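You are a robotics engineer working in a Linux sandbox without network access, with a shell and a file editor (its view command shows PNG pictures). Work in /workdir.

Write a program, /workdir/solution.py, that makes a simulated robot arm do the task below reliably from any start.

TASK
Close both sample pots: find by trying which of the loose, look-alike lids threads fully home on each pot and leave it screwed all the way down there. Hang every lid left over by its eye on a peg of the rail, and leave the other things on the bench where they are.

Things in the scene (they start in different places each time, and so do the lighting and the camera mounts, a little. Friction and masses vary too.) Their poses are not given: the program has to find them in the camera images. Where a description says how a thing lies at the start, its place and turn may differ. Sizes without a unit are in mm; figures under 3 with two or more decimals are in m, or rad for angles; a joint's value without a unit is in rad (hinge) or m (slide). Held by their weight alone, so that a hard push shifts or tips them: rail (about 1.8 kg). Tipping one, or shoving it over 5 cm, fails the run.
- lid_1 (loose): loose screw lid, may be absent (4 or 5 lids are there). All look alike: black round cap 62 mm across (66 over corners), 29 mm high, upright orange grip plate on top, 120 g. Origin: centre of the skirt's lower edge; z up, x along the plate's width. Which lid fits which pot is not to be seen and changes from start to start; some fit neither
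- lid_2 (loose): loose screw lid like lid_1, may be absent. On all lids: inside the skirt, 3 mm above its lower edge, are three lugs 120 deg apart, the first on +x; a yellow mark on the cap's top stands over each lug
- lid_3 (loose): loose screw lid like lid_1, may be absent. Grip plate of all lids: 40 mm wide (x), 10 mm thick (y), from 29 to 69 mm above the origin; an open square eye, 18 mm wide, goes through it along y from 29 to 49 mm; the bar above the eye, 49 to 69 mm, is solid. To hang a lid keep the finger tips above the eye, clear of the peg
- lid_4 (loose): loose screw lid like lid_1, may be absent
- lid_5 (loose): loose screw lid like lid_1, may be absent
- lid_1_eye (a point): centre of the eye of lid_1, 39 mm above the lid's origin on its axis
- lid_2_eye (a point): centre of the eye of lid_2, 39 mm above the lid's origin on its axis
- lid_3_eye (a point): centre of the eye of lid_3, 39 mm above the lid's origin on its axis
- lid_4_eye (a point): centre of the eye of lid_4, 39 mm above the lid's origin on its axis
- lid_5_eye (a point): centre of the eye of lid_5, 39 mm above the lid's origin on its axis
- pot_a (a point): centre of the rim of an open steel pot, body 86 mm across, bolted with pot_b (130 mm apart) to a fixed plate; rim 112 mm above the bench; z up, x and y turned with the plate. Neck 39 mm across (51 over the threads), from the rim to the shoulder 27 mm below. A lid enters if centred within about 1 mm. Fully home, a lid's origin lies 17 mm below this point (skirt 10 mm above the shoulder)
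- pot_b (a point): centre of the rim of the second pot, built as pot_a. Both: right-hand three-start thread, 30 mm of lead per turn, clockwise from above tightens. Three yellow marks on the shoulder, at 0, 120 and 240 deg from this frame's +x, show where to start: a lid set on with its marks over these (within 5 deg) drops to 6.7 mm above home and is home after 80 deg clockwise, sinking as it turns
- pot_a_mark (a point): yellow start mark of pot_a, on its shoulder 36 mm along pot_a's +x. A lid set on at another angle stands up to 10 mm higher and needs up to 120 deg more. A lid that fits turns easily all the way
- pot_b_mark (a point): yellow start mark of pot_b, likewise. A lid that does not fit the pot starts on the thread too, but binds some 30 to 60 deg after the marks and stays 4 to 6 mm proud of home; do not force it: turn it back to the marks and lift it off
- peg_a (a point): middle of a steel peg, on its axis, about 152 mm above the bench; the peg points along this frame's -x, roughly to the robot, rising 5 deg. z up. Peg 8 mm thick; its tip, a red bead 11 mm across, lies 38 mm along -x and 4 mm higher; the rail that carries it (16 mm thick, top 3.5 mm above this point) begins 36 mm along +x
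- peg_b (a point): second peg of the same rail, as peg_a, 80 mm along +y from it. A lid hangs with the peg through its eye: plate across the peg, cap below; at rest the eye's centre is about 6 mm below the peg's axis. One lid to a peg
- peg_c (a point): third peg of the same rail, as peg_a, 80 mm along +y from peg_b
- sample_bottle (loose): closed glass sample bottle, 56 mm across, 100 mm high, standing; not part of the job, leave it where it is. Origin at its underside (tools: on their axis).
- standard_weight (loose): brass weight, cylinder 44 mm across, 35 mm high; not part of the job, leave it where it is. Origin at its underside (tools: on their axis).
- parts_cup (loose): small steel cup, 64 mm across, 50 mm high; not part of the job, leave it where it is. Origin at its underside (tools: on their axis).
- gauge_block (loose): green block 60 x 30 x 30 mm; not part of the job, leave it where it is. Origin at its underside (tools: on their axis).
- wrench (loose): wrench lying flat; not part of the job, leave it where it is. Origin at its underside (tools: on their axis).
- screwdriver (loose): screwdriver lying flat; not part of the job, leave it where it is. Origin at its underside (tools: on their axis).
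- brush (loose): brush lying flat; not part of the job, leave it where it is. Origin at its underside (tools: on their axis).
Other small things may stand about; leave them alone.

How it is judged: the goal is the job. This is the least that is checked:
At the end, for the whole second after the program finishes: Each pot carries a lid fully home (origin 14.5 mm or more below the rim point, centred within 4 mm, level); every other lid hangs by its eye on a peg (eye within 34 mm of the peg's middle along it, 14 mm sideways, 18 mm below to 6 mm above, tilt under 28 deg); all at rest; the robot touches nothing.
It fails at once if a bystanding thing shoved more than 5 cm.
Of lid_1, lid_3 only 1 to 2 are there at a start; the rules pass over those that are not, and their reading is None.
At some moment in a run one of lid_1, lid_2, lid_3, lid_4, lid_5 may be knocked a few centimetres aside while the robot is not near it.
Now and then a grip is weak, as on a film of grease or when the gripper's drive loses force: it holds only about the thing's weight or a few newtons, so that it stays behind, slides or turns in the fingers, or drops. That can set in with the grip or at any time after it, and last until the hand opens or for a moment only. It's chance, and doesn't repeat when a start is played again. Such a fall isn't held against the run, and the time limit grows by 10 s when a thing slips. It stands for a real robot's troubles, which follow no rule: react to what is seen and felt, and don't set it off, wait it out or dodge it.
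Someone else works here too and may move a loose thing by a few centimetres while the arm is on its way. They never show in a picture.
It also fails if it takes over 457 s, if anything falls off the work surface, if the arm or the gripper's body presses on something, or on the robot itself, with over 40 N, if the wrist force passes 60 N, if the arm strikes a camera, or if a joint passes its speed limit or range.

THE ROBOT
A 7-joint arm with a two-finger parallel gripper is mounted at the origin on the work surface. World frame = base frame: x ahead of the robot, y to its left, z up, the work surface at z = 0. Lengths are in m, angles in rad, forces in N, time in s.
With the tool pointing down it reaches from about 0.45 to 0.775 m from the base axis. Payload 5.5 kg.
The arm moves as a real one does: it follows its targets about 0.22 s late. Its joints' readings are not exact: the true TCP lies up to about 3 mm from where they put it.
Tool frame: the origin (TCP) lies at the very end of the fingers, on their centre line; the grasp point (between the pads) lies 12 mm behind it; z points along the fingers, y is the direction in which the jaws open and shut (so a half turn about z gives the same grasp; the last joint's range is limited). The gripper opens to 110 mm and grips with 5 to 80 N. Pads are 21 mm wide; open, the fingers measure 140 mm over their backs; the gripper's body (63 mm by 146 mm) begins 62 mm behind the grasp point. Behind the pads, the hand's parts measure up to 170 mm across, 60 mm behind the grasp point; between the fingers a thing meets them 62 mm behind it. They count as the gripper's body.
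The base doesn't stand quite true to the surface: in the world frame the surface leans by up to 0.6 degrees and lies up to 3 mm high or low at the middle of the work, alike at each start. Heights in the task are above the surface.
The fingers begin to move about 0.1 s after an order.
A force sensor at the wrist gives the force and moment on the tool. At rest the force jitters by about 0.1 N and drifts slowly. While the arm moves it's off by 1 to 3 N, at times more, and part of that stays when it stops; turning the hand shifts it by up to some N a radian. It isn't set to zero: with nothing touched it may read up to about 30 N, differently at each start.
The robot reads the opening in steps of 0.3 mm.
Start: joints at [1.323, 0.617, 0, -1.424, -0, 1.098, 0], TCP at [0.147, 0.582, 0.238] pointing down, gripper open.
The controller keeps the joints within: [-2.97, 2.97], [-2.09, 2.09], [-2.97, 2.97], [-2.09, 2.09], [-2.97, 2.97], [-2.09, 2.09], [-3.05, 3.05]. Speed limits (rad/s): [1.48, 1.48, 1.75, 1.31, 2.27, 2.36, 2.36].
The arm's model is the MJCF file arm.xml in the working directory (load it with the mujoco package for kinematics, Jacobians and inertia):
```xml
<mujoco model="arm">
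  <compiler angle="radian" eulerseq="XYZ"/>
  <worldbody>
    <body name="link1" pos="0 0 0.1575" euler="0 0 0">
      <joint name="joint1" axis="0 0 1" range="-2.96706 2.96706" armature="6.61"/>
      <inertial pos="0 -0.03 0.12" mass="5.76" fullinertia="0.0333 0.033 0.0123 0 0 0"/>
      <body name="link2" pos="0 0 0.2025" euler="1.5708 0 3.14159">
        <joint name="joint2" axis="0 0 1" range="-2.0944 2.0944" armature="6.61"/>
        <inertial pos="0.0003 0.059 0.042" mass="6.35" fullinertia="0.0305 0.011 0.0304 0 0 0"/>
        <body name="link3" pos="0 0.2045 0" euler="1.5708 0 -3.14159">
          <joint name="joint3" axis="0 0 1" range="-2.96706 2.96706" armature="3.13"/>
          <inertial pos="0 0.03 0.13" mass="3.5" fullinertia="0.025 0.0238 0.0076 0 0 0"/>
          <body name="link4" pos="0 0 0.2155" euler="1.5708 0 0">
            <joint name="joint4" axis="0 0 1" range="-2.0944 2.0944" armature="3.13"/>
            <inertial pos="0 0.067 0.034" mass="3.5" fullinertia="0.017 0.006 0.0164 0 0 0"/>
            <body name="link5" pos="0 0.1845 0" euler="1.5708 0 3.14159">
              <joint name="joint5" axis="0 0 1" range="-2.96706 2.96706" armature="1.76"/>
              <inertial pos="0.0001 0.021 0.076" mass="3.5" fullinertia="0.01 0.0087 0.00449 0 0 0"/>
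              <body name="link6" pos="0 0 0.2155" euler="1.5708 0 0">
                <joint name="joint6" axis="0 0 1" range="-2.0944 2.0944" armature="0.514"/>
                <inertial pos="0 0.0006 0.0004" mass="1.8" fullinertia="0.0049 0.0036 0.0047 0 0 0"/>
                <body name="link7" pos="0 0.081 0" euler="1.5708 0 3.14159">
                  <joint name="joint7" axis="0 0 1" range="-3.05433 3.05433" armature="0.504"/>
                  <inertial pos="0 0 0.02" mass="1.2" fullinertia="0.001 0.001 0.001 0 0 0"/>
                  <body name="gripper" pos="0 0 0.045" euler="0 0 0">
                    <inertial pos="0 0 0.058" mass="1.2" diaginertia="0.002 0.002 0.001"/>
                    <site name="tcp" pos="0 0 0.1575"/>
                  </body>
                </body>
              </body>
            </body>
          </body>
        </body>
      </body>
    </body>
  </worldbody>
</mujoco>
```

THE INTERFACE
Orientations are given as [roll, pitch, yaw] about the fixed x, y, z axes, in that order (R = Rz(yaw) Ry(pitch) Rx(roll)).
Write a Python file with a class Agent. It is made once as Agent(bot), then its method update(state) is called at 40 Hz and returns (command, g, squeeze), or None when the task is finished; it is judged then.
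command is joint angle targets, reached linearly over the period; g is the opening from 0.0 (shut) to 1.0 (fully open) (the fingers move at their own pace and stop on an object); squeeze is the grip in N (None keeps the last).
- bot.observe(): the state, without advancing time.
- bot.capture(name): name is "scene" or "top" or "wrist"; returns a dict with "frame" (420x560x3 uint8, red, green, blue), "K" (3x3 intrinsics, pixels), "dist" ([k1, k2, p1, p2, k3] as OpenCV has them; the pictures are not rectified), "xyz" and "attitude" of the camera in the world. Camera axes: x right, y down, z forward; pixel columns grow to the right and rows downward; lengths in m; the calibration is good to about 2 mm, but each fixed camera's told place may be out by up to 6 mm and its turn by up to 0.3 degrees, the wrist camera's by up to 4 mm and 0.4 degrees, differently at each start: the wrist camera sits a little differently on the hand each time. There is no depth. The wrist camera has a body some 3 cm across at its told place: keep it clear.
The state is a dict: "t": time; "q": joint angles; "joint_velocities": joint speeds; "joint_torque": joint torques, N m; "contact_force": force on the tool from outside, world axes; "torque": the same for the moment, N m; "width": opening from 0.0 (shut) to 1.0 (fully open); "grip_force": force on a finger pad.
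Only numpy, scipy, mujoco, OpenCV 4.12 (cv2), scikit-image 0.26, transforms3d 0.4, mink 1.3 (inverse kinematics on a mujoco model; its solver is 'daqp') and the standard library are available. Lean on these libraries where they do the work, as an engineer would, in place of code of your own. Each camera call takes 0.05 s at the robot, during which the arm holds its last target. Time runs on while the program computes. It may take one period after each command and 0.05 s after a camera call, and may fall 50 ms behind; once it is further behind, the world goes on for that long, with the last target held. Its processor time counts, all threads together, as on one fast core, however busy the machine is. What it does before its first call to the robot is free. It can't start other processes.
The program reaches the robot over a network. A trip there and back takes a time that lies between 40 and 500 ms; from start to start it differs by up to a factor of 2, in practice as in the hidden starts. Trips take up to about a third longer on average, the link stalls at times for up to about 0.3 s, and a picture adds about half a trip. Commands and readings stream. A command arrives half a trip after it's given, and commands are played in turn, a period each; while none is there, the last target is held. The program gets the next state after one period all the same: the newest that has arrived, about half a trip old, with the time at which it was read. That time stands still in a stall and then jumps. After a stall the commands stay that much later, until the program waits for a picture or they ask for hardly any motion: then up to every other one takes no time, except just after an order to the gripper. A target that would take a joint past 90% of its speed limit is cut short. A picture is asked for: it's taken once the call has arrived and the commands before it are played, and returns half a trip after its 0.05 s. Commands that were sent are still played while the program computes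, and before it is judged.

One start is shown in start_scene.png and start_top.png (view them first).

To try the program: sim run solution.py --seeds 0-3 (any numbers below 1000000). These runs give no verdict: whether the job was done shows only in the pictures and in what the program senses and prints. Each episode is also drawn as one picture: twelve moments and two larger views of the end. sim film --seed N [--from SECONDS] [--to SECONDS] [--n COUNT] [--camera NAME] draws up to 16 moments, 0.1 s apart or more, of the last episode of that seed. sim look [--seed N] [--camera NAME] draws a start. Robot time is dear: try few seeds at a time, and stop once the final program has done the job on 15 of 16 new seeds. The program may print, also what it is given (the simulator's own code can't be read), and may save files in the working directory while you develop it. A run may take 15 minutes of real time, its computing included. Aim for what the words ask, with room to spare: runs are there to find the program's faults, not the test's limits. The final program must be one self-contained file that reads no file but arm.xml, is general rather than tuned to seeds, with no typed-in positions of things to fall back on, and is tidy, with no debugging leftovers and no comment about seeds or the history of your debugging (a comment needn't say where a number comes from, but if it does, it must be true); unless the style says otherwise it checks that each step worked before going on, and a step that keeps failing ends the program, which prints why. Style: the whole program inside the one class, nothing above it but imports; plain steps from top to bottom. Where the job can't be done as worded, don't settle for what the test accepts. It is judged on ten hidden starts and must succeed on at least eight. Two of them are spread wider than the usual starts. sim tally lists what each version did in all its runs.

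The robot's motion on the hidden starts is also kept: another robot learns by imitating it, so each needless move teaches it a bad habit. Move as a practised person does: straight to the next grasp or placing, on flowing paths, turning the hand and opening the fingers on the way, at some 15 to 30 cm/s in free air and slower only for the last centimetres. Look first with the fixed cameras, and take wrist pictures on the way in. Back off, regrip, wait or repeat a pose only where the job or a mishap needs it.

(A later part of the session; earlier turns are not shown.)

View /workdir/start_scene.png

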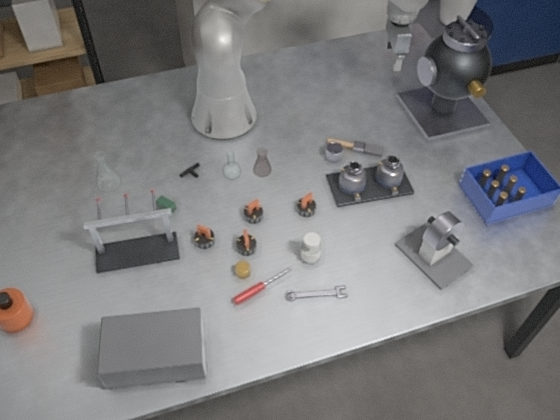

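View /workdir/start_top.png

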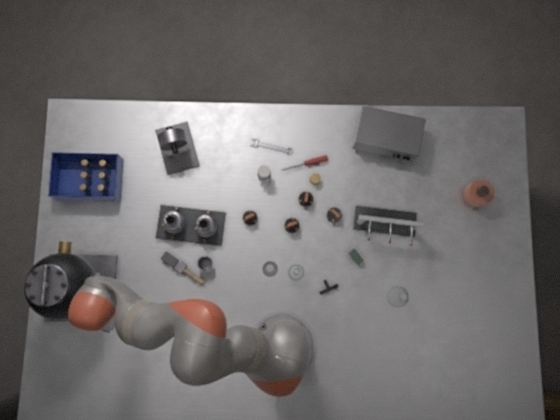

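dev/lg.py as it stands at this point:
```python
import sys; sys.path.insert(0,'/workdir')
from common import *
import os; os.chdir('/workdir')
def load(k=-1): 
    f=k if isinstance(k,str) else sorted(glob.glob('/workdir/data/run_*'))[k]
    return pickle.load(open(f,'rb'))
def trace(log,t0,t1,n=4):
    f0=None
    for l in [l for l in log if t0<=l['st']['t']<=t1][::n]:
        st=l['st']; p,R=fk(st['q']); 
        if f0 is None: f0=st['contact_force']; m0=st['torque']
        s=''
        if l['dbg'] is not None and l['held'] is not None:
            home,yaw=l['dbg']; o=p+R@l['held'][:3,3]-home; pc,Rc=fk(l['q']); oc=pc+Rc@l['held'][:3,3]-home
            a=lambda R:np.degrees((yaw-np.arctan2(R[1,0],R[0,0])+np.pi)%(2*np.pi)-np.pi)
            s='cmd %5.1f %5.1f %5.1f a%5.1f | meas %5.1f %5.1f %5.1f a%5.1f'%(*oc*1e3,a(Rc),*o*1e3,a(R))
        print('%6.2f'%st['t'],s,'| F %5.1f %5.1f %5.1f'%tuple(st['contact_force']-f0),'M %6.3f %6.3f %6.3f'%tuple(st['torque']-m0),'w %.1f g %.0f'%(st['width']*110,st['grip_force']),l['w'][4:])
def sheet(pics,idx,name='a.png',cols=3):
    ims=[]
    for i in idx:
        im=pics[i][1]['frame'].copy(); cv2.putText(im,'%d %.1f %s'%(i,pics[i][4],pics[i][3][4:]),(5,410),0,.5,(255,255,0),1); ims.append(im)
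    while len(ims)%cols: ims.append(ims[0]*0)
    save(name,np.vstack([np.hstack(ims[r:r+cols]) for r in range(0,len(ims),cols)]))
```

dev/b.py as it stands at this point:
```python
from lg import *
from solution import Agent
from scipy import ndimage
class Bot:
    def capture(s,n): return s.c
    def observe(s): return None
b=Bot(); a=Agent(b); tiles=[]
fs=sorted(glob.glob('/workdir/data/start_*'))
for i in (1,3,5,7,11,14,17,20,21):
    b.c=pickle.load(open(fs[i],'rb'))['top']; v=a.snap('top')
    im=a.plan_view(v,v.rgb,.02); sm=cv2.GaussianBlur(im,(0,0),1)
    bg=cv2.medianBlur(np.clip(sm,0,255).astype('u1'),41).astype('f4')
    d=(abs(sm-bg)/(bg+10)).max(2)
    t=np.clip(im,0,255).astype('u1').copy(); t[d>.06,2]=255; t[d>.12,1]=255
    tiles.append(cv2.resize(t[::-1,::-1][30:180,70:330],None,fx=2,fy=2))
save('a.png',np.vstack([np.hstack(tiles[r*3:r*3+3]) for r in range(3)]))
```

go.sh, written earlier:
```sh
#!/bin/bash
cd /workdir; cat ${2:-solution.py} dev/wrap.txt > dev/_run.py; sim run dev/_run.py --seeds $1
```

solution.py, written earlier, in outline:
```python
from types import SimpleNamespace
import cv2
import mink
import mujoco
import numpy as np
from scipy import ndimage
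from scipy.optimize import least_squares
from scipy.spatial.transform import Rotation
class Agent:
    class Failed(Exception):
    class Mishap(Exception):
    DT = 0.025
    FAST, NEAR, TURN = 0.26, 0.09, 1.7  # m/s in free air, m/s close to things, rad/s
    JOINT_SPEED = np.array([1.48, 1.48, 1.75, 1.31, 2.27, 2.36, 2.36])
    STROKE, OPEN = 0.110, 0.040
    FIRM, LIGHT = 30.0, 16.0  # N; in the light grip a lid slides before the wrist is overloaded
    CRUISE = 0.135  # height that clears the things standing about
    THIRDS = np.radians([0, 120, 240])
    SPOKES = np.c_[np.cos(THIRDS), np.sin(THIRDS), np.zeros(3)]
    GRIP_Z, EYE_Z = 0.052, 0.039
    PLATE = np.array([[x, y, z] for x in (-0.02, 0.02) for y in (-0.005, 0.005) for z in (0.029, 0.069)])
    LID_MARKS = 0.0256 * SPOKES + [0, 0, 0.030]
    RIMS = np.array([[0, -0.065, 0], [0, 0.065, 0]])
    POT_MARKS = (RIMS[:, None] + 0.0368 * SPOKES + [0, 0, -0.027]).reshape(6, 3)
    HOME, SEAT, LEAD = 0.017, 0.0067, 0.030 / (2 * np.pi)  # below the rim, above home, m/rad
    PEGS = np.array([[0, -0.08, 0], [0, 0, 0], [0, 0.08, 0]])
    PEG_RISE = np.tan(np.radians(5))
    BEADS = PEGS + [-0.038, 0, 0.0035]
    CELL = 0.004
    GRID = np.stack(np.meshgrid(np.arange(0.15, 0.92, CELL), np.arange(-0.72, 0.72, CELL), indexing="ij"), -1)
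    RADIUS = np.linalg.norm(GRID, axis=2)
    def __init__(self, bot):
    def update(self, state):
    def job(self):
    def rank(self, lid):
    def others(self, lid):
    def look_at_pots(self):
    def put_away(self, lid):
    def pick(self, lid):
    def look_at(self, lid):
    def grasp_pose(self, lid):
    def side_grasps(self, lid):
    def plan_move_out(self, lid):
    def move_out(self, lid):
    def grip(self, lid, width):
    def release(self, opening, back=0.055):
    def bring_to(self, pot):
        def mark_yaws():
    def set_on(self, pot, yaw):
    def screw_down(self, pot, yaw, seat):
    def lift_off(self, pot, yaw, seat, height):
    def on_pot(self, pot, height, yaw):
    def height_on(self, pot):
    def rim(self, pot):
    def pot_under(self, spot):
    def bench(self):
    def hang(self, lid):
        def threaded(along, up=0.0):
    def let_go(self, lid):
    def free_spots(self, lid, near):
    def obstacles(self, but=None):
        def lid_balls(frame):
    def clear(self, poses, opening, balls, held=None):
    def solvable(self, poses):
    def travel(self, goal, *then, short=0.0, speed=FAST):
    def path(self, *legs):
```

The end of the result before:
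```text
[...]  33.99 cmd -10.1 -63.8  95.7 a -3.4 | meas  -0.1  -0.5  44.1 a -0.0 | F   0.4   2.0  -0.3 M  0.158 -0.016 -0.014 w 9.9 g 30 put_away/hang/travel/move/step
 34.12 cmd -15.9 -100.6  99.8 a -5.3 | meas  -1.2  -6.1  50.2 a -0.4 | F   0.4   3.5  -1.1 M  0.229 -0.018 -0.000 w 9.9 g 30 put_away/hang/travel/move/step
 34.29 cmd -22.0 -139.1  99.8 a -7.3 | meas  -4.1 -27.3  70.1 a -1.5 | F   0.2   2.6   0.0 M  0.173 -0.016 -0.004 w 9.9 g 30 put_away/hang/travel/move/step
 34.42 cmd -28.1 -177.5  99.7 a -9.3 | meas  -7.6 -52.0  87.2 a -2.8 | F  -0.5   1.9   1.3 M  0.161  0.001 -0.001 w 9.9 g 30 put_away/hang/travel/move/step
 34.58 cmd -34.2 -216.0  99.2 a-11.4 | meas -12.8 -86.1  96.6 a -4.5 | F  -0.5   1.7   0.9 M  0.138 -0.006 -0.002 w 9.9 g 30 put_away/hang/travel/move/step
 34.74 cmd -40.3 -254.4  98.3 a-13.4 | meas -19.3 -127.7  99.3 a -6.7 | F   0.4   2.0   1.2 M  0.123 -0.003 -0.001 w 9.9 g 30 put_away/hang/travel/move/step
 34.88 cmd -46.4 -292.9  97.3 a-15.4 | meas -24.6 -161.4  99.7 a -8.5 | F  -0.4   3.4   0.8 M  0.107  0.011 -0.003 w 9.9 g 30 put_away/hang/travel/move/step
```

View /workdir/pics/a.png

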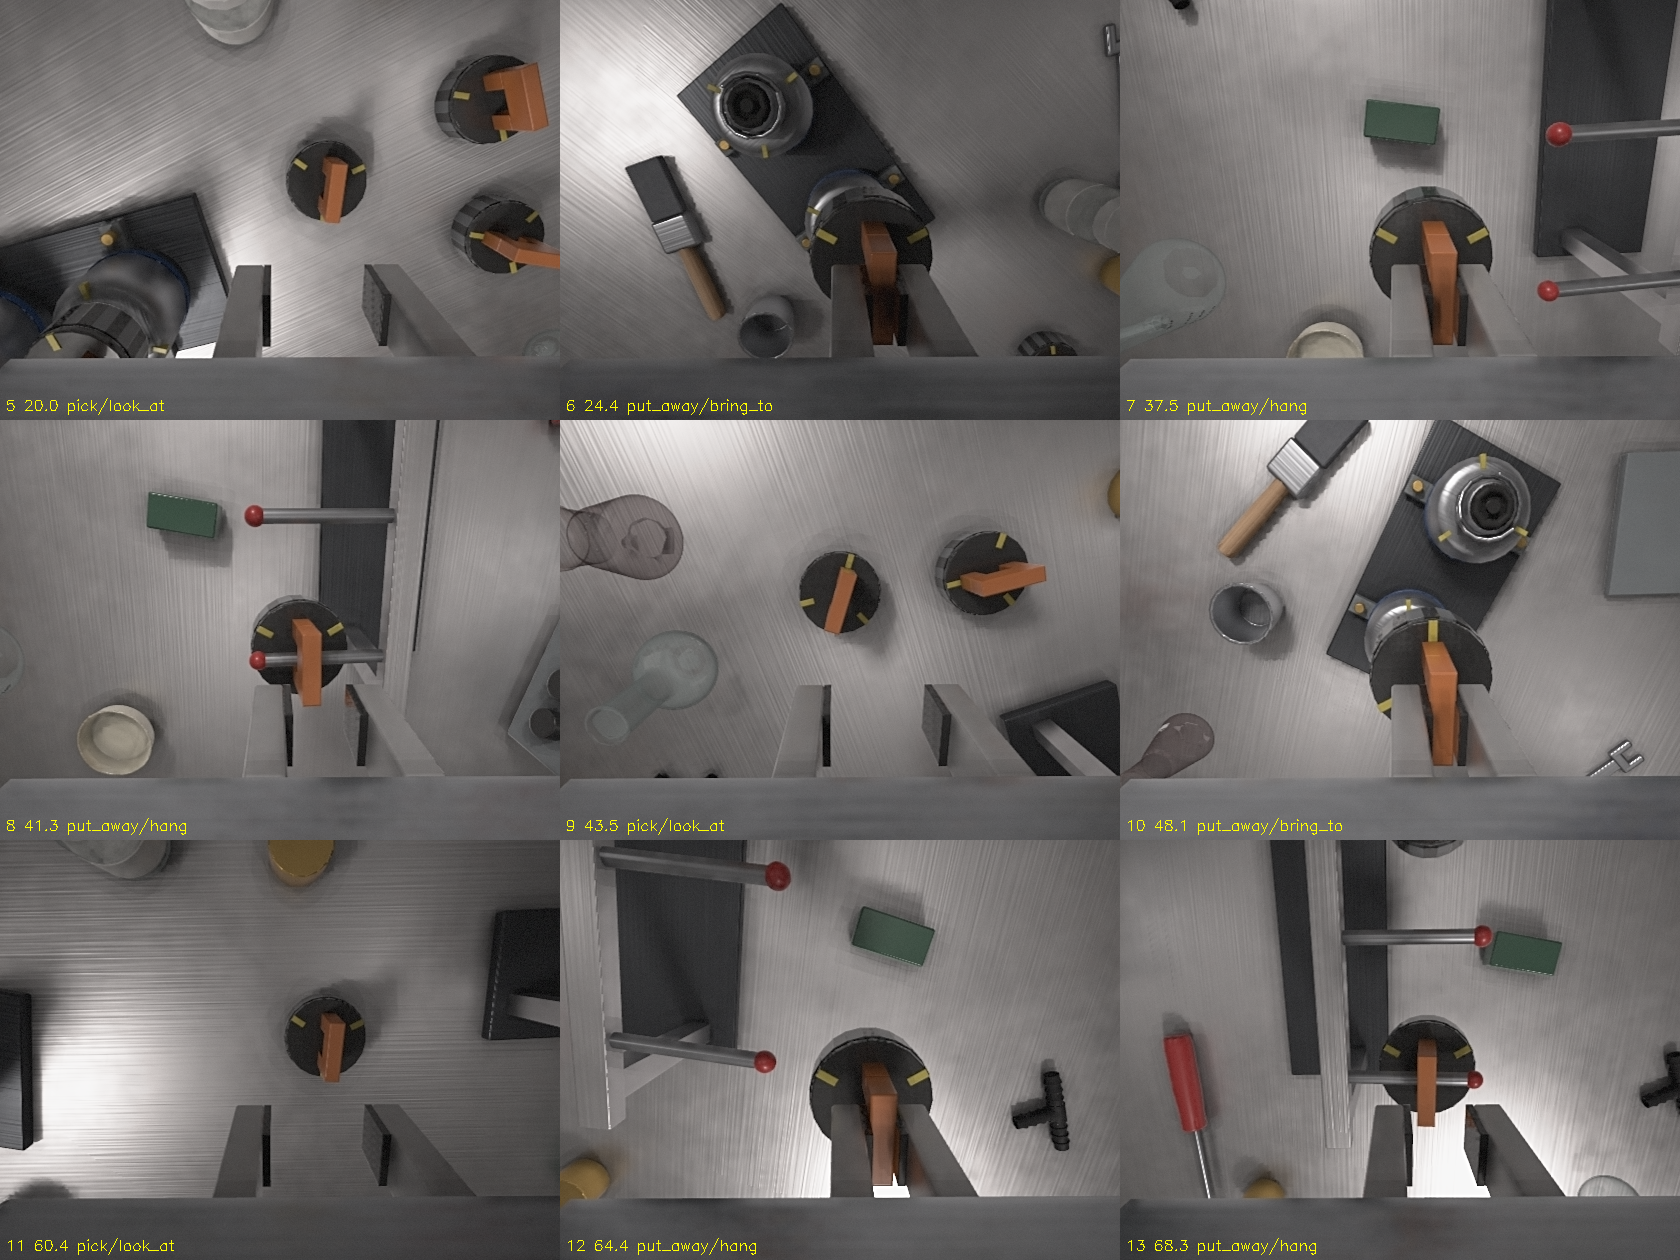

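```bash
cd /workdir; sim film --seed 0 --from 58.9 --to 60.4 --n 4 --camera top; dev/go.sh 1-3
```

```text
picture: /workdir/pics/part_0_0.png
seed 1: ran (8.86 s, 0.74 s of it while the program computed)
  peaks (forces smoothed over 0.04 s; joint_speed as a share of its limit): {'wrist_N': 2.07, 'joint_speed': 0.45}
  printed:
    pots [0, 1, 3, 4, 5] [499.8 346.7 110.8   0.8  -0.7 282.4   0.    0.1  -0.4  -0.6   0.9   0.3] [ 0.   0.3  0.3 -0.4 -0.1  0.1  0.  -0.  -0.1 -0.1]
    lid [ 505.6734 -195.5384   -1.5411    0.1853    0.173  1180.9769] [  3.6734 -19.5384  -1.5411] 3 0.17
    Stopped: no grasp reaches a lid that the hand can't take from above
    saved /workdir/data/run_1799220605.88.pkl t 6.7083
seed 2: ran (95.64 s, 0.89 s of it while the program computed)
  peaks (forces smoothed over 0.04 s; joint_speed as a share of its limit): {'wrist_N': 28.44, 'joint_speed': 0.67}; upsets: ['lid_2 was moved 19 mm at 54.1 s', 'lid_5 knocked at 58.8 s']
  printed:
    pots [0, 1, 3, 4, 5] [ 488.2  348.9  110.2    0.8   -0.1 -153.9    0.     0.2   -0.6   -0.1    0.8    0.2] [ 0.   0.1  0.2 -0.1 -0.1  0.5 -0.1 -0.2  0.1 -0.1]
    lid [ 622.295    41.4459   -1.5415   -0.6894    0.1188 1891.8501] [-11.705   -2.5541  -1.5415] 2 0.37
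    pots [0, 2, 5] [ 491.3  349.9  110.1   -9.3   -5.  -146.9   -2.1   -0.8   -0.9    6.9    3.5    0.5] [-0.5 -0.1  0.1 -0.2  0.2  0.5]
    hold [-2.2548  0.1599 -0.1205] pitch 0.8 [ 0.  -0.1 -0.   0.3] near 1.7 (0.67) far -0.4
    seat 5.5 [ 0.3283 -0.2227  4.9373]
    bottomed [106.4     88.2897] -0.9
    tight [111.65    98.7921] -0.3 [-2.4556 -1.5201 23.7853]
    lid [ 475.3923  -23.2693   -2.3494   -0.6425    0.1086 2854.267 ] [-6.6077 -3.2693 -2.3494] 2 0.38
    pots [3, 5] [ 491.6  349.6  110.1   -3.5   -3.4 -154.6   -2.2   -1.3   -1.     6.9    2.6    4.8] [-0.   0.2 -0.  -0.3]
    hold [-1.1688  0.4744  0.0818] pitch 0.4 [ 0.1 -0.2 -0.1  0.4] near -3.0 (0.21) far -0.4
    seat 10.7 [ 0.2166 -0.8766  6.4741]
    bottomed [44.1    28.1181] 9.4
    tight [54.25   45.9637] 5.1 [ 0.9365  1.1878 -6.1798]
    rail [(0, 93), (1, 102)] [ 447.934  -370.7369  149.1969   81.6832] [-6.066  -2.7369 -0.9811 11.8701]
    hold [-1.2797  0.4154  3.5699] pitch -0.2 [ 0.2 -0.4 -0.2  0.3] near -2.2 (0.59) far 0.1
    41 s: the lid has shifted in the fingers
    lid [  318.2212  -443.6644    -3.0661     1.9728    -0.066  -1505.7114] [ 0.2212  0.3356 -1.216 ] 2 0.68
    rail [(0, 100), (1, 120)] [ 448.4846 -370.4353  149.731    82.1769] [0.5507 0.3015 0.5341 0.4937]
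    hold [-1.3647  0.3953  0.3591] pitch 0.1 [ 0.2 -0.2 -0.2  0.3] near -2.0 (0.39) far -0.2
    lid [ 496.6726 -130.4905   -3.462    -1.03     -0.3153  987.374 ] [-9.3274 -2.4905 -3.462 ] 3 0.47
    pots [3, 4, 5] [ 491.8  349.7  110.2    1.2   -5.  -157.8   -1.6   -1.8   -1.2    5.5   -0.9    6. ] [-0.3  0.1 -0.2 -0.1 -0.   0. ]
    hold [-0.8874  0.3546 -0.8578] pitch 0.8 [0.  0.1] near -2.0 (0.37) far -0.5
    seat 6.0 [ 0.0257 -0.4856  5.4211]
    bottomed [36.4    21.0939] 5.3
    tight [51.45  43.791] 5.7 [ 0.0524 -0.7587 -5.1127]
    rail [(1, 98), (2, 101)] [ 447.76   -370.5298  149.1121   82.1963] [-0.7247 -0.0945 -0.6189  0.0195]
    hold [-0.9658  0.4018 -1.1543] pitch 1.1 [0. 0.] near -0.5 (0.35) far -0.2
    lid [ 646.2523 -200.1405   -2.23      0.7295   -0.0365 2237.9192] [ 12.2523 -12.1405  -2.23  ] 3 0.31
    pots [3, 4] [ 491.8  349.7  110.3    3.6   -3.7 -157.9   -1.7   -2.1   -1.2    4.7   -0.5    5.5] [-0.4 -0.1 -0.2  0.3]
    hold [-0.6755  0.325  -0.5553] pitch 0.5 [0.  0.1] near 1.2 (0.49) far -0.4
    seat 5.4 [ 0.5734 -0.2928  4.9978]
    bottomed [103.6     87.5936] -0.9
    tight [117.95  110.306] 0.1 [-1.438   1.3263 -4.2247]
    Done: both pots are closed and the other lids hang on the rail.
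    saved /workdir/data/run_1799220605.91.pkl t 94.0
seed 3: ran (5.48 s, 0.83 s of it while the program computed)
  peaks (forces smoothed over 0.04 s; joint_speed as a share of its limit): {'wrist_N': 2.04, 'joint_speed': 0.32}
  printed:
    pots [0, 4] [553.3 285.4 112.5   0.   -0.  100.3  -0.   -0.1   0.2  -0.   -0.   -0. ] [-0.  0.  0. -0.]
    Stopped: the marks on the pots are not to be seen
    saved /workdir/data/run_1799220605.89.pkl t 3.6417
seed 1 drawn, picture: /workdir/pics/film_31_1.png
seed 2 drawn, picture: /workdir/pics/film_31_2.png
seed 3 drawn, picture: /workdir/pics/film_31_3.png
3 run
```

```bash
cd /workdir/dev; python -c "
from lg import *
a=load('/workdir/data/run_1799220605.88.pkl')[1]; b=load('/workdir/data/run_1799220605.89.pkl')[1]; log,c=load('/workdir/data/run_1799220605.91.pkl')
print([(p[4],p[3]) for p in c]); sheet([a[2],a[3],b[2],c[5],c[6],c[7]],range(6)); trace(log,21,31,8)"
```

View /workdir/pics/a.png

View /workdir/pics/part_0_0.png

```text
[(0.3167, 'job/survey'), (0.775, 'job/survey'), (3.9083, 'job/look_at_pots'), (6.1417, 'job/pick/look_at'), (11.9917, 'job/put_away/bring_to'), (23.5333, 'job/pick/look_at'), (28.25, 'job/put_away/bring_to'), (40.5667, 'job/put_away/hang'), (44.6917, 'job/pick/look_at'), (48.0917, 'job/put_away/hang'), (52.025, 'job/put_away/hang'), (54.15, 'job/pick/look_at'), (59.275, 'job/put_away/bring_to'), (72.5, 'job/put_away/hang'), (76.4167, 'job/put_away/hang'), (78.4, 'job/pick/look_at'), (83.8083, 'job/put_away/bring_to')]
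 21.00  | F   0.0   0.0   0.0 M  0.000  0.000  0.000 w 9.9 g 16 put_away/release/move/step
 21.18  | F  -1.4  -0.9  -5.9 M -0.094  0.107  0.065 w 9.9 g 16 put_away/release/move/step
 21.40  | F   0.5  -0.8  -0.1 M -0.088  0.001 -0.121 w 38.9 g 0 put_away/release/move/step
 21.58  | F  -0.1  -1.1  -1.0 M -0.087  0.008 -0.118 w 40.0 g 0 pick/look_at/travel/move/step
 21.77  | F   0.3  -1.2   1.4 M -0.087  0.008 -0.115 w 40.0 g 0 pick/look_at/travel/move/step
 22.00  | F   0.9  -1.0   1.2 M -0.069  0.002 -0.107 w 40.0 g 0 pick/look_at/travel/move/step
 22.19  | F   0.4   1.6   1.3 M  0.038  0.010 -0.110 w 40.0 g 0 pick/look_at/travel/move/step
 22.39  | F   1.1  -1.2   1.6 M -0.070  0.018 -0.112 w 40.0 g 0 pick/look_at/travel/move/step
 22.57  | F   0.8  -1.3   0.6 M -0.114  0.035 -0.124 w 40.0 g 0 pick/look_at/travel/move/step
 22.79  | F  -0.7  -1.4   1.4 M -0.137  0.066 -0.132 w 40.0 g 0 pick/look_at/travel/move/step
 23.61  | F   0.5  -0.9   0.6 M -0.150  0.144 -0.155 w 40.0 g 0 pick/move/step
 23.81  | F  -0.2  -1.1   1.0 M -0.130  0.142 -0.144 w 40.0 g 0 pick/move/step
 24.01  | F   0.1  -0.8   1.1 M -0.124  0.139 -0.152 w 40.0 g 0 pick/move/step
 24.20  | F   0.3  -1.0   2.5 M -0.117  0.150 -0.147 w 40.0 g 0 pick/move/step
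 24.39  | F   0.1  -1.0   0.9 M -0.132  0.140 -0.147 w 40.0 g 0 pick/move/step
 24.58  | F   0.3  -1.3   0.3 M -0.143  0.129 -0.144 w 40.0 g 0 pick/move/step
 24.79  | F   0.3  -1.0   0.3 M -0.138  0.137 -0.145 w 40.0 g 0 pick/grip/wait
 25.00  | F   0.5  -0.0  -0.1 M -0.134  0.137 -0.153 w 40.0 g 0 pick/grip
 25.20  | F   0.4  -0.6  -0.2 M -0.132  0.136 -0.139 w 40.0 g 0 pick/grip
 25.40  | F   0.1  -0.8   0.3 M -0.142  0.134 -0.155 w 14.4 g 0 pick/grip
 25.61 cmd  -6.4 -308.9 -84.7 a-172.0 | meas  -6.4 -308.9 -95.9 a-172.0 | F  -1.7  -0.5   6.9 M -0.120  0.454 -0.137 w 9.9 g 30 put_away/bring_to/travel/move/step
 25.80 cmd  -6.4 -308.9 -37.5 a-172.0 | meas  -6.4 -308.9 -95.9 a-172.0 | F  -1.9  -0.5   7.8 M -0.123  0.504 -0.143 w 9.9 g 30 put_away/bring_to/travel/move/step
 26.00 cmd  -6.3 -308.3  14.1 a-172.1 | meas  -6.4 -308.9 -95.7 a-172.0 | F   0.2  -0.8  -1.0 M -0.137  0.144 -0.141 w 9.9 g 30 put_away/bring_to/travel/move/step
 26.18 cmd  -4.8 -283.7  46.8 a-176.8 | meas  -6.6 -308.8 -84.5 a-172.0 | F  -0.2  -1.0  -2.9 M -0.137  0.143 -0.140 w 9.9 g 30 put_away/bring_to/travel/move/step
 26.38 cmd  -1.9 -233.7  59.6 a173.4 | meas  -6.0 -308.9 -47.1 a-172.0 | F   0.4  -0.9  -1.4 M -0.132  0.131 -0.148 w 9.9 g 30 put_away/bring_to/travel/move/step
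 26.61 cmd   1.1 -183.0  72.0 a163.6 | meas  -5.4 -306.6   9.4 a-172.4 | F   0.7  -1.9   0.6 M -0.251  0.139 -0.158 w 9.9 g 30 put_away/bring_to/travel/move/step
 26.78 cmd   4.1 -132.3  84.3 a153.8 | meas  -4.2 -286.5  38.9 a-176.3 | F   0.3  -2.8   2.0 M -0.242  0.136 -0.144 w 9.9 g 30 put_away/bring_to/travel/move/step
 27.01 cmd   7.0 -81.6  96.1 a143.9 | meas  -1.1 -236.3  58.1 a173.9 | F  -0.6  -0.4  -0.8 M -0.151  0.106 -0.141 w 9.9 g 30 put_away/bring_to/travel/move/step
 27.21 cmd   9.9 -29.9 100.0 a133.9 | meas   1.9 -186.4  71.0 a164.2 | F   1.4  -0.9  -1.3 M -0.143  0.094 -0.129 w 9.9 g 30 put_away/bring_to/travel/move/step
 27.41 cmd  12.7  20.7 100.0 a124.0 | meas   4.8 -135.9  83.4 a154.4 | F  -1.3  -1.0  -0.2 M -0.139  0.081 -0.123 w 9.9 g 30 put_away/bring_to/travel/move/step
 27.61 cmd  13.8  41.2 100.0 a120.0 | meas   7.8 -85.1  94.4 a144.5 | F  -0.6  -2.2  -1.0 M -0.141  0.074 -0.124 w 9.9 g 30 put_away/bring_to/travel/move/step
 28.36 cmd  13.9  46.7  99.9 a120.0 | meas  13.4  40.6  99.9 a120.2 | F   0.4  -0.7  -0.0 M -0.095  0.029 -0.114 w 9.9 g 30 put_away/bring_to/travel/move/step
 28.60 cmd  15.8  73.5  94.9 a120.2 | meas  13.5  41.6  99.9 a120.0 | F   0.4  -0.8  -0.3 M -0.096  0.061 -0.125 w 9.9 g 16 put_away/bring_to/travel/move/step
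 28.80 cmd  17.7  98.6  73.5 a120.3 | meas  13.5  42.0  99.9 a120.0 | F   0.7  -1.7  -0.0 M -0.142  0.032 -0.118 w 9.9 g 16 put_away/bring_to/travel/move/step
 28.96 cmd  19.4 121.3  50.5 a120.4 | meas  14.1  48.3  99.8 a120.1 | F  -0.0  -2.2   0.1 M -0.206  0.031 -0.123 w 9.9 g 16 put_away/bring_to/travel/move/step
 29.20 cmd  19.9 128.3  36.7 a120.4 | meas  16.4  76.3  90.8 a120.2 | F  -0.1  -1.4   1.1 M -0.105  0.025 -0.116 w 9.9 g 16 put_away/bring_to/travel/move/step
 29.39 cmd  19.9 128.3  29.2 a120.4 | meas  18.1  99.9  71.6 a120.3 | F   1.1  -1.2   0.1 M -0.094  0.015 -0.123 w 9.9 g 16 put_away/bring_to/travel/move/step
 29.59 cmd  19.9 128.3  23.4 a120.4 | meas  19.4 120.0  50.6 a120.4 | F   0.5  -0.1  -0.7 M -0.041  0.008 -0.116 w 9.9 g 16 put_away/bring_to/travel/move/step
 29.79 cmd  19.9 128.3  21.3 a120.4 | meas  19.8 126.9  37.2 a120.4 | F   0.1  -0.7  -0.9 M -0.087  0.011 -0.112 w 9.9 g 16 put_away/bring_to/travel/move/step
 29.97 cmd  -0.0  -0.0  20.1 a -0.0 | meas  -0.1  -0.3  30.8 a -0.0 | F  -0.1  -1.1  -0.1 M -0.095  0.018 -0.117 w 9.9 g 16 put_away/set_on/step
 30.20 cmd  -0.0  -0.0  17.9 a -0.0 | meas  -0.0  -0.1  24.2 a -0.0 | F   0.2  -0.5  -0.6 M -0.109  0.020 -0.117 w 9.9 g 16 put_away/set_on/step
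 30.37 cmd  -0.0  -0.0  15.7 a -0.0 | meas  -0.0  -0.0  22.1 a -0.0 | F   0.3  -0.7  -0.2 M -0.110  0.015 -0.125 w 9.9 g 16 put_away/set_on/step
 30.59 cmd  -0.0  -0.0  13.5 a -0.0 | meas  -0.0  -0.0  19.7 a  0.0 | F   0.3  -0.8  -0.4 M -0.107  0.022 -0.114 w 9.9 g 16 put_away/set_on/step
 30.63 cmd  -0.0  -0.0  11.3 a -0.0 | meas  -0.0  -0.0  19.2 a  0.0 | F  -0.1  -1.0  -0.3 M -0.113  0.015 -0.118 w 9.9 g 16 put_away/set_on/step
 31.00 cmd  -0.0  -0.0   9.3 a -0.0 | meas  -0.0  -0.0  15.5 a  0.0 | F   0.3  -1.1  -0.3 M -0.106  0.023 -0.112 w 9.9 g 16 put_away/set_on/step
```

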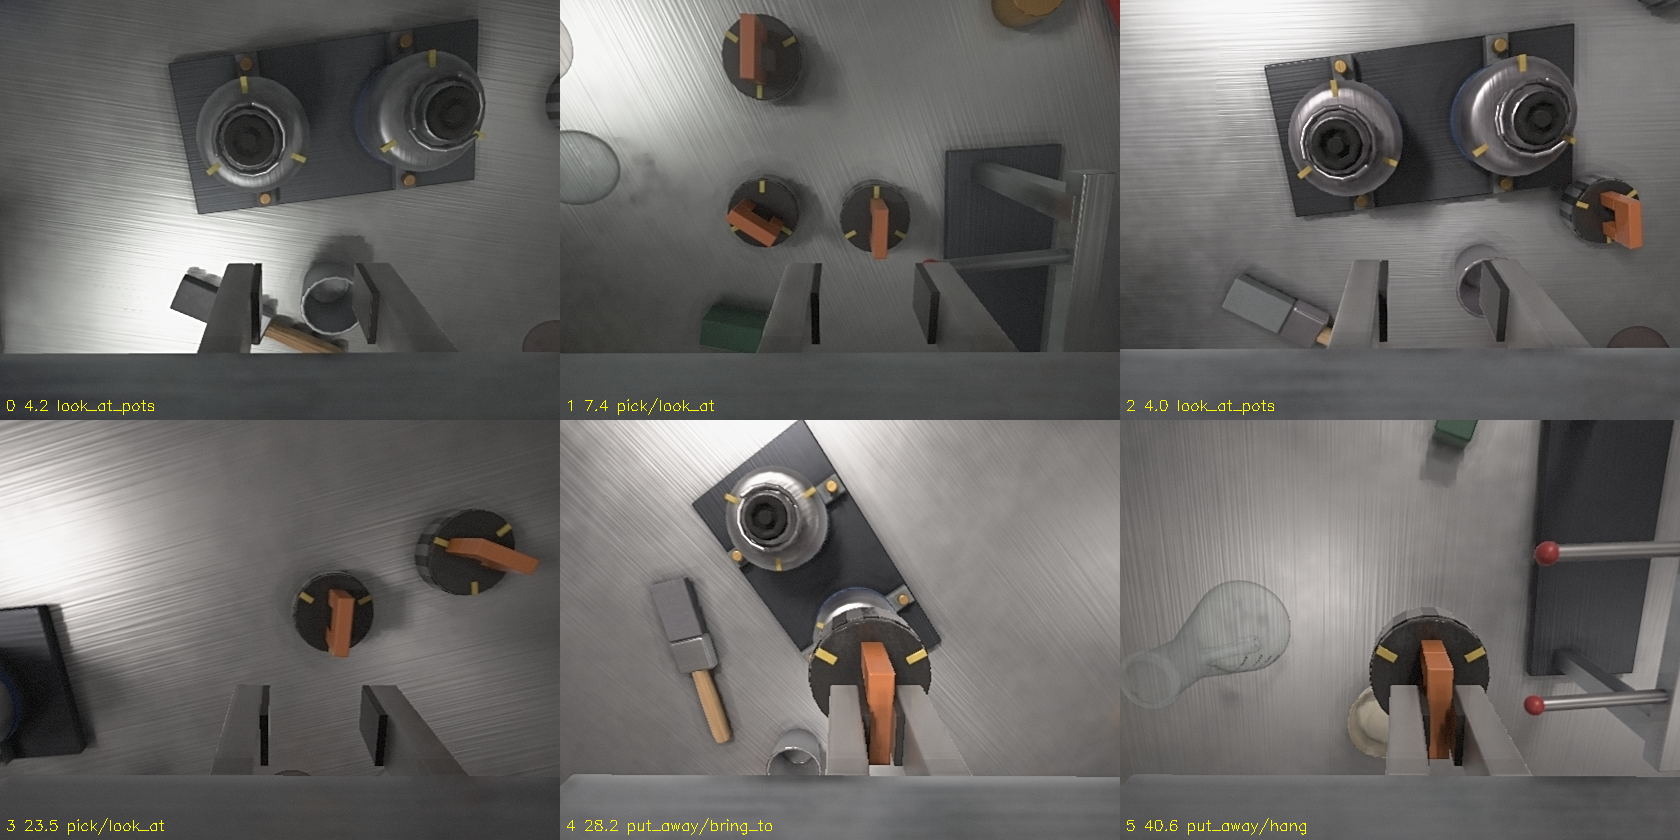

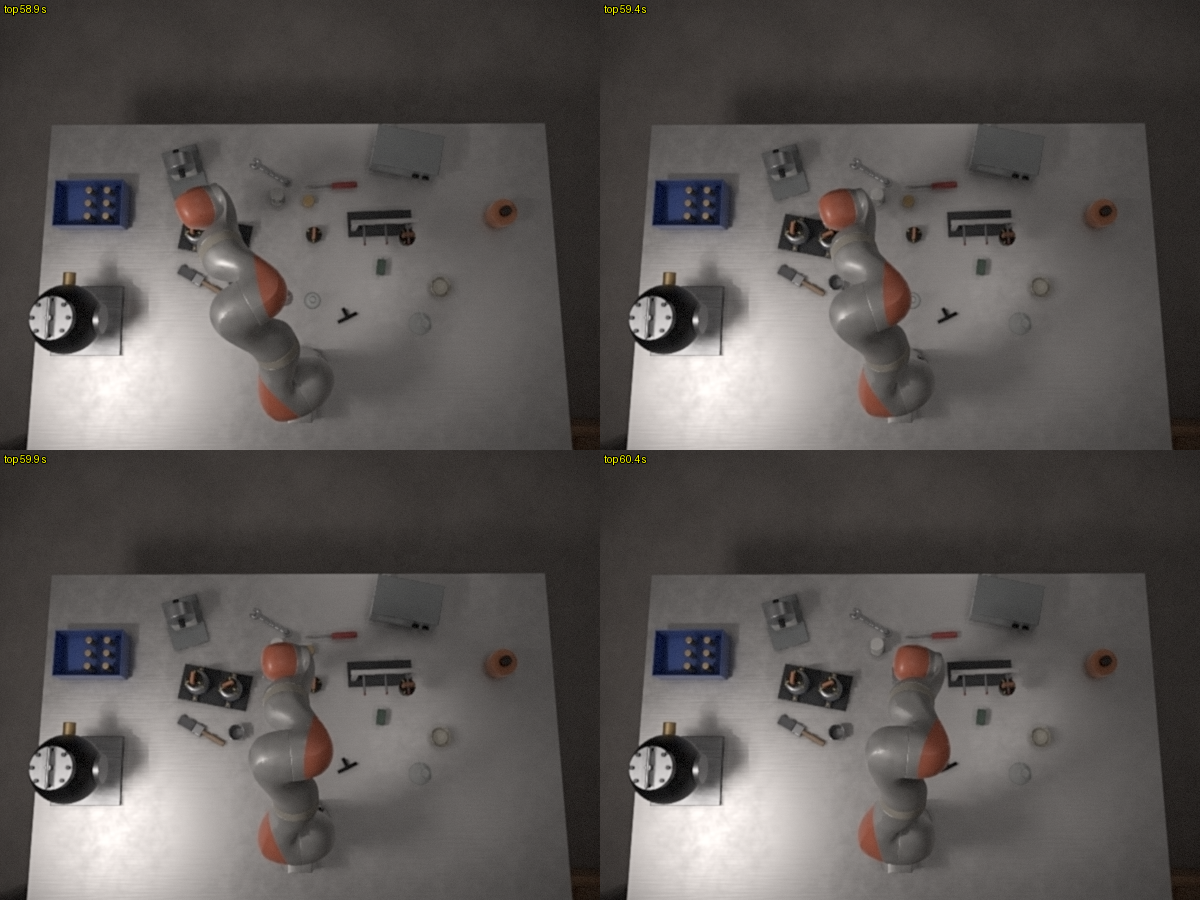

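```bash
cd /workdir/dev; cat > b.py <<'E'
from lg import *
from solution import Agent
class Bot:
    def capture(s,n): return s.c
    def observe(s): return None
b=Bot(); a=Agent(b)
for f,st in (('1799220410.19',[.5368,.3227,-.195]),('1799220605.88',[.4998,.3467,.282]),('1799220605.89',[.5533,.2854,.1]),('1799220605.91',[.488,.349,-.154])):
    log,p=load(f'/workdir/data/run_{f}.pkl'); print(f); S=a.frame([*st[:2],.111],yaw=st[2])
    for i in (2,3):
        if i>=len(p): continue
        b.c=p[i][1]; v=a.snap('wrist'); r,g,bl=cv2.split(cv2.GaussianBlur(v.rgb,(0,0),.6)); red,yel=r-g,g-bl
        for o in a.blobs(r-bl,(r-bl)>.15*(r+20)):
            u,w=o.pixels.T; ev=np.linalg.eigvalsh(np.cov(o.pixels.T))**.5
            if len(u)>40: print('  ',o.centre.round(),len(u),'red/yel %.2f'%(np.median(red[w,u])/np.median(yel[w,u])),'yel/g %.2f'%np.median(yel[w,u]/(g[w,u]+40)),'el %.1f'%(ev[1]/ev[0]),[a.apply(np.linalg.inv(S),a.locate(v,o,z)[0]).round(3)[:2] for z in (.015,.025)] if i==2 and ev[1]/ev[0]<1.3 else '')
E
python b.py
```

```text
1799220410.19
   [391.  57.] 135 red/yel 0.51 yel/g 0.18 el 1.2 [array([ 0.057, -0.071]), array([ 0.056, -0.068])]
   [233.  72.] 116 red/yel 0.50 yel/g 0.19 el 1.1 [array([0.056, 0.067]), array([0.055, 0.066])]
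   [414.  76.] 118 red/yel 0.15 yel/g 0.22 el 2.1 
   [228.  94.] 94 red/yel 0.13 yel/g 0.24 el 2.4 
   [458. 154.] 64 red/yel 0.15 yel/g 0.22 el 1.8 
   [370. 161.] 86 red/yel 0.14 yel/g 0.23 el 2.8 
   [280. 169.] 81 red/yel 0.13 yel/g 0.23 el 2.3 
   [194. 177.] 74 red/yel 0.14 yel/g 0.20 el 2.2 
   [513. 177.] 65 red/yel 0.17 yel/g 0.21 el 2.0 
   [391. 193.] 100 red/yel 0.51 yel/g 0.20 el 1.2 [array([-0.063, -0.072]), array([-0.061, -0.069])]
   [526. 210.] 1002 red/yel 1.73 yel/g 0.19 el 5.2 
   [248. 206.] 81 red/yel 0.50 yel/g 0.21 el 1.0 [array([-0.066,  0.066]), array([-0.063,  0.065])]
   [485. 220.] 68 red/yel 0.17 yel/g 0.23 el 2.0 
   [341. 312.] 902 red/yel 1.07 yel/g 0.13 el 2.8 
   [318.  69.] 158 red/yel 0.13 yel/g 0.26 el 2.7 
   [237.  74.] 166 red/yel 0.50 yel/g 0.24 el 1.1 
   [ 80. 150.] 3334 red/yel 1.07 yel/g 0.13 el 5.0 
   [510. 153.] 91 red/yel 0.15 yel/g 0.25 el 2.1 
   [513. 193.] 2417 red/yel 1.58 yel/g 0.21 el 3.0 
   [306. 226.] 1107 red/yel 1.71 yel/g 0.20 el 4.2 
   [331. 198.] 86 red/yel 0.14 yel/g 0.22 el 2.0 
   [274. 204.] 81 red/yel 0.16 yel/g 0.25 el 2.0 
   [478. 345.] 360 red/yel 1.26 yel/g 0.20 el 2.0 
1799220605.88
   [405.  41.] 132 red/yel 0.96 yel/g 0.13 el 1.2 [array([ 0.06 , -0.072]), array([ 0.059, -0.068])]
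   [432.  58.] 117 red/yel 0.17 yel/g 0.22 el 2.2 
   [246.  63.] 121 red/yel 0.97 yel/g 0.13 el 1.1 [array([0.06 , 0.066]), array([0.059, 0.066])]
   [244.  84.] 98 red/yel 0.18 yel/g 0.23 el 2.7 
   [479. 134.] 60 red/yel 0.19 yel/g 0.17 el 1.9 
   [389. 146.] 98 red/yel 0.19 yel/g 0.22 el 2.7 
   [298. 157.] 84 red/yel 0.19 yel/g 0.22 el 2.4 
   [213. 168.] 84 red/yel 0.19 yel/g 0.19 el 2.2 
   [409. 180.] 95 red/yel 0.97 yel/g 0.15 el 1.1 [array([-0.061, -0.071]), array([-0.059, -0.068])]
   [265. 198.] 79 red/yel 0.93 yel/g 0.16 el 1.0 [array([-0.061,  0.066]), array([-0.059,  0.066])]
   [299. 340.] 1127 red/yel 1.06 yel/g 0.15 el 4.1 
   [462.  10.] 1385 red/yel 0.80 yel/g 0.19 el 2.6 
   [555.  10.] 227 red/yel 471.90 yel/g 0.00 el 2.6 
   [191.  50.] 1836 red/yel 2.12 yel/g 0.12 el 2.5 
   [229.  41.] 85 red/yel 0.31 yel/g 0.16 el 2.0 
   [202. 186.] 65 red/yel 0.23 yel/g 0.22 el 2.0 
   [319. 225.] 1059 red/yel 2.19 yel/g 0.16 el 4.0 
   [195. 223.] 1446 red/yel 1.98 yel/g 0.17 el 2.1 
   [290. 234.] 61 red/yel 0.27 yel/g 0.20 el 1.9 
   [339. 234.] 65 red/yel 0.36 yel/g 0.14 el 1.7 
   [369. 261.] 41 red/yel 45.31 yel/g 0.00 el 2.9 
1799220605.89
   [380.  45.] 139 red/yel 0.60 yel/g 0.22 el 1.1 [array([ 0.06 , -0.071]), array([ 0.058, -0.068])]
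   [402.  62.] 123 red/yel 0.43 yel/g 0.26 el 2.2 
   [220.  66.] 114 red/yel 0.60 yel/g 0.23 el 1.2 [array([0.061, 0.067]), array([0.059, 0.066])]
   [214.  88.] 101 red/yel 0.46 yel/g 0.23 el 2.5 
   [450. 139.] 68 red/yel 0.41 yel/g 0.21 el 2.1 
   [360. 150.] 103 red/yel 0.41 yel/g 0.24 el 2.3 
   [270. 161.] 77 red/yel 0.41 yel/g 0.22 el 2.5 
   [184. 172.] 91 red/yel 0.40 yel/g 0.23 el 2.2 
   [385. 184.] 105 red/yel 0.64 yel/g 0.18 el 1.2 [array([-0.062, -0.071]), array([-0.059, -0.068])]
   [503. 219.] 1832 red/yel 1.86 yel/g 0.23 el 1.5 
   [241. 201.] 94 red/yel 0.64 yel/g 0.18 el 1.1 [array([-0.061,  0.067]), array([-0.059,  0.066])]
   [462. 205.] 71 red/yel 0.47 yel/g 0.25 el 1.9 
   [204. 336.] 169 red/yel 0.89 yel/g 0.14 el 1.5 
1799220605.91
   [389.  57.] 143 red/yel 0.67 yel/g 0.20 el 1.2 [array([ 0.06, -0.07]), array([ 0.058, -0.067])]
   [232.  75.] 111 red/yel 0.66 yel/g 0.22 el 1.0 [array([0.06 , 0.067]), array([0.059, 0.066])]
   [412.  77.] 120 red/yel 0.33 yel/g 0.23 el 2.3 
   [227.  98.] 100 red/yel 0.32 yel/g 0.22 el 2.5 
   [457. 153.] 68 red/yel 0.33 yel/g 0.18 el 1.7 
   [369. 161.] 102 red/yel 0.32 yel/g 0.23 el 2.4 
   [280. 170.] 84 red/yel 0.32 yel/g 0.20 el 2.3 
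   [195. 179.] 82 red/yel 0.33 yel/g 0.21 el 2.1 
   [391. 193.] 111 red/yel 0.66 yel/g 0.20 el 1.2 [array([-0.06, -0.07]), array([-0.058, -0.067])]
   [249. 207.] 85 red/yel 0.66 yel/g 0.21 el 1.1 [array([-0.061,  0.067]), array([-0.058,  0.066])]
   [348. 310.] 467 red/yel 0.94 yel/g 0.15 el 1.7 
   [324.  20.] 2533 red/yel 0.66 yel/g 0.26 el 1.4 
   [555.  28.] 81 red/yel 0.42 yel/g 0.23 el 1.7 
   [540. 130.] 93 red/yel 0.38 yel/g 0.18 el 2.1 
   [316. 169.] 1334 red/yel 1.74 yel/g 0.21 el 3.2 
   [284. 144.] 93 red/yel 0.35 yel/g 0.24 el 2.0 
   [538. 163.] 1623 red/yel 1.84 yel/g 0.18 el 1.7 
   [344. 149.] 87 red/yel 0.32 yel/g 0.23 el 2.0 
   [493. 177.] 98 red/yel 0.36 yel/g 0.25 el 2.2
```

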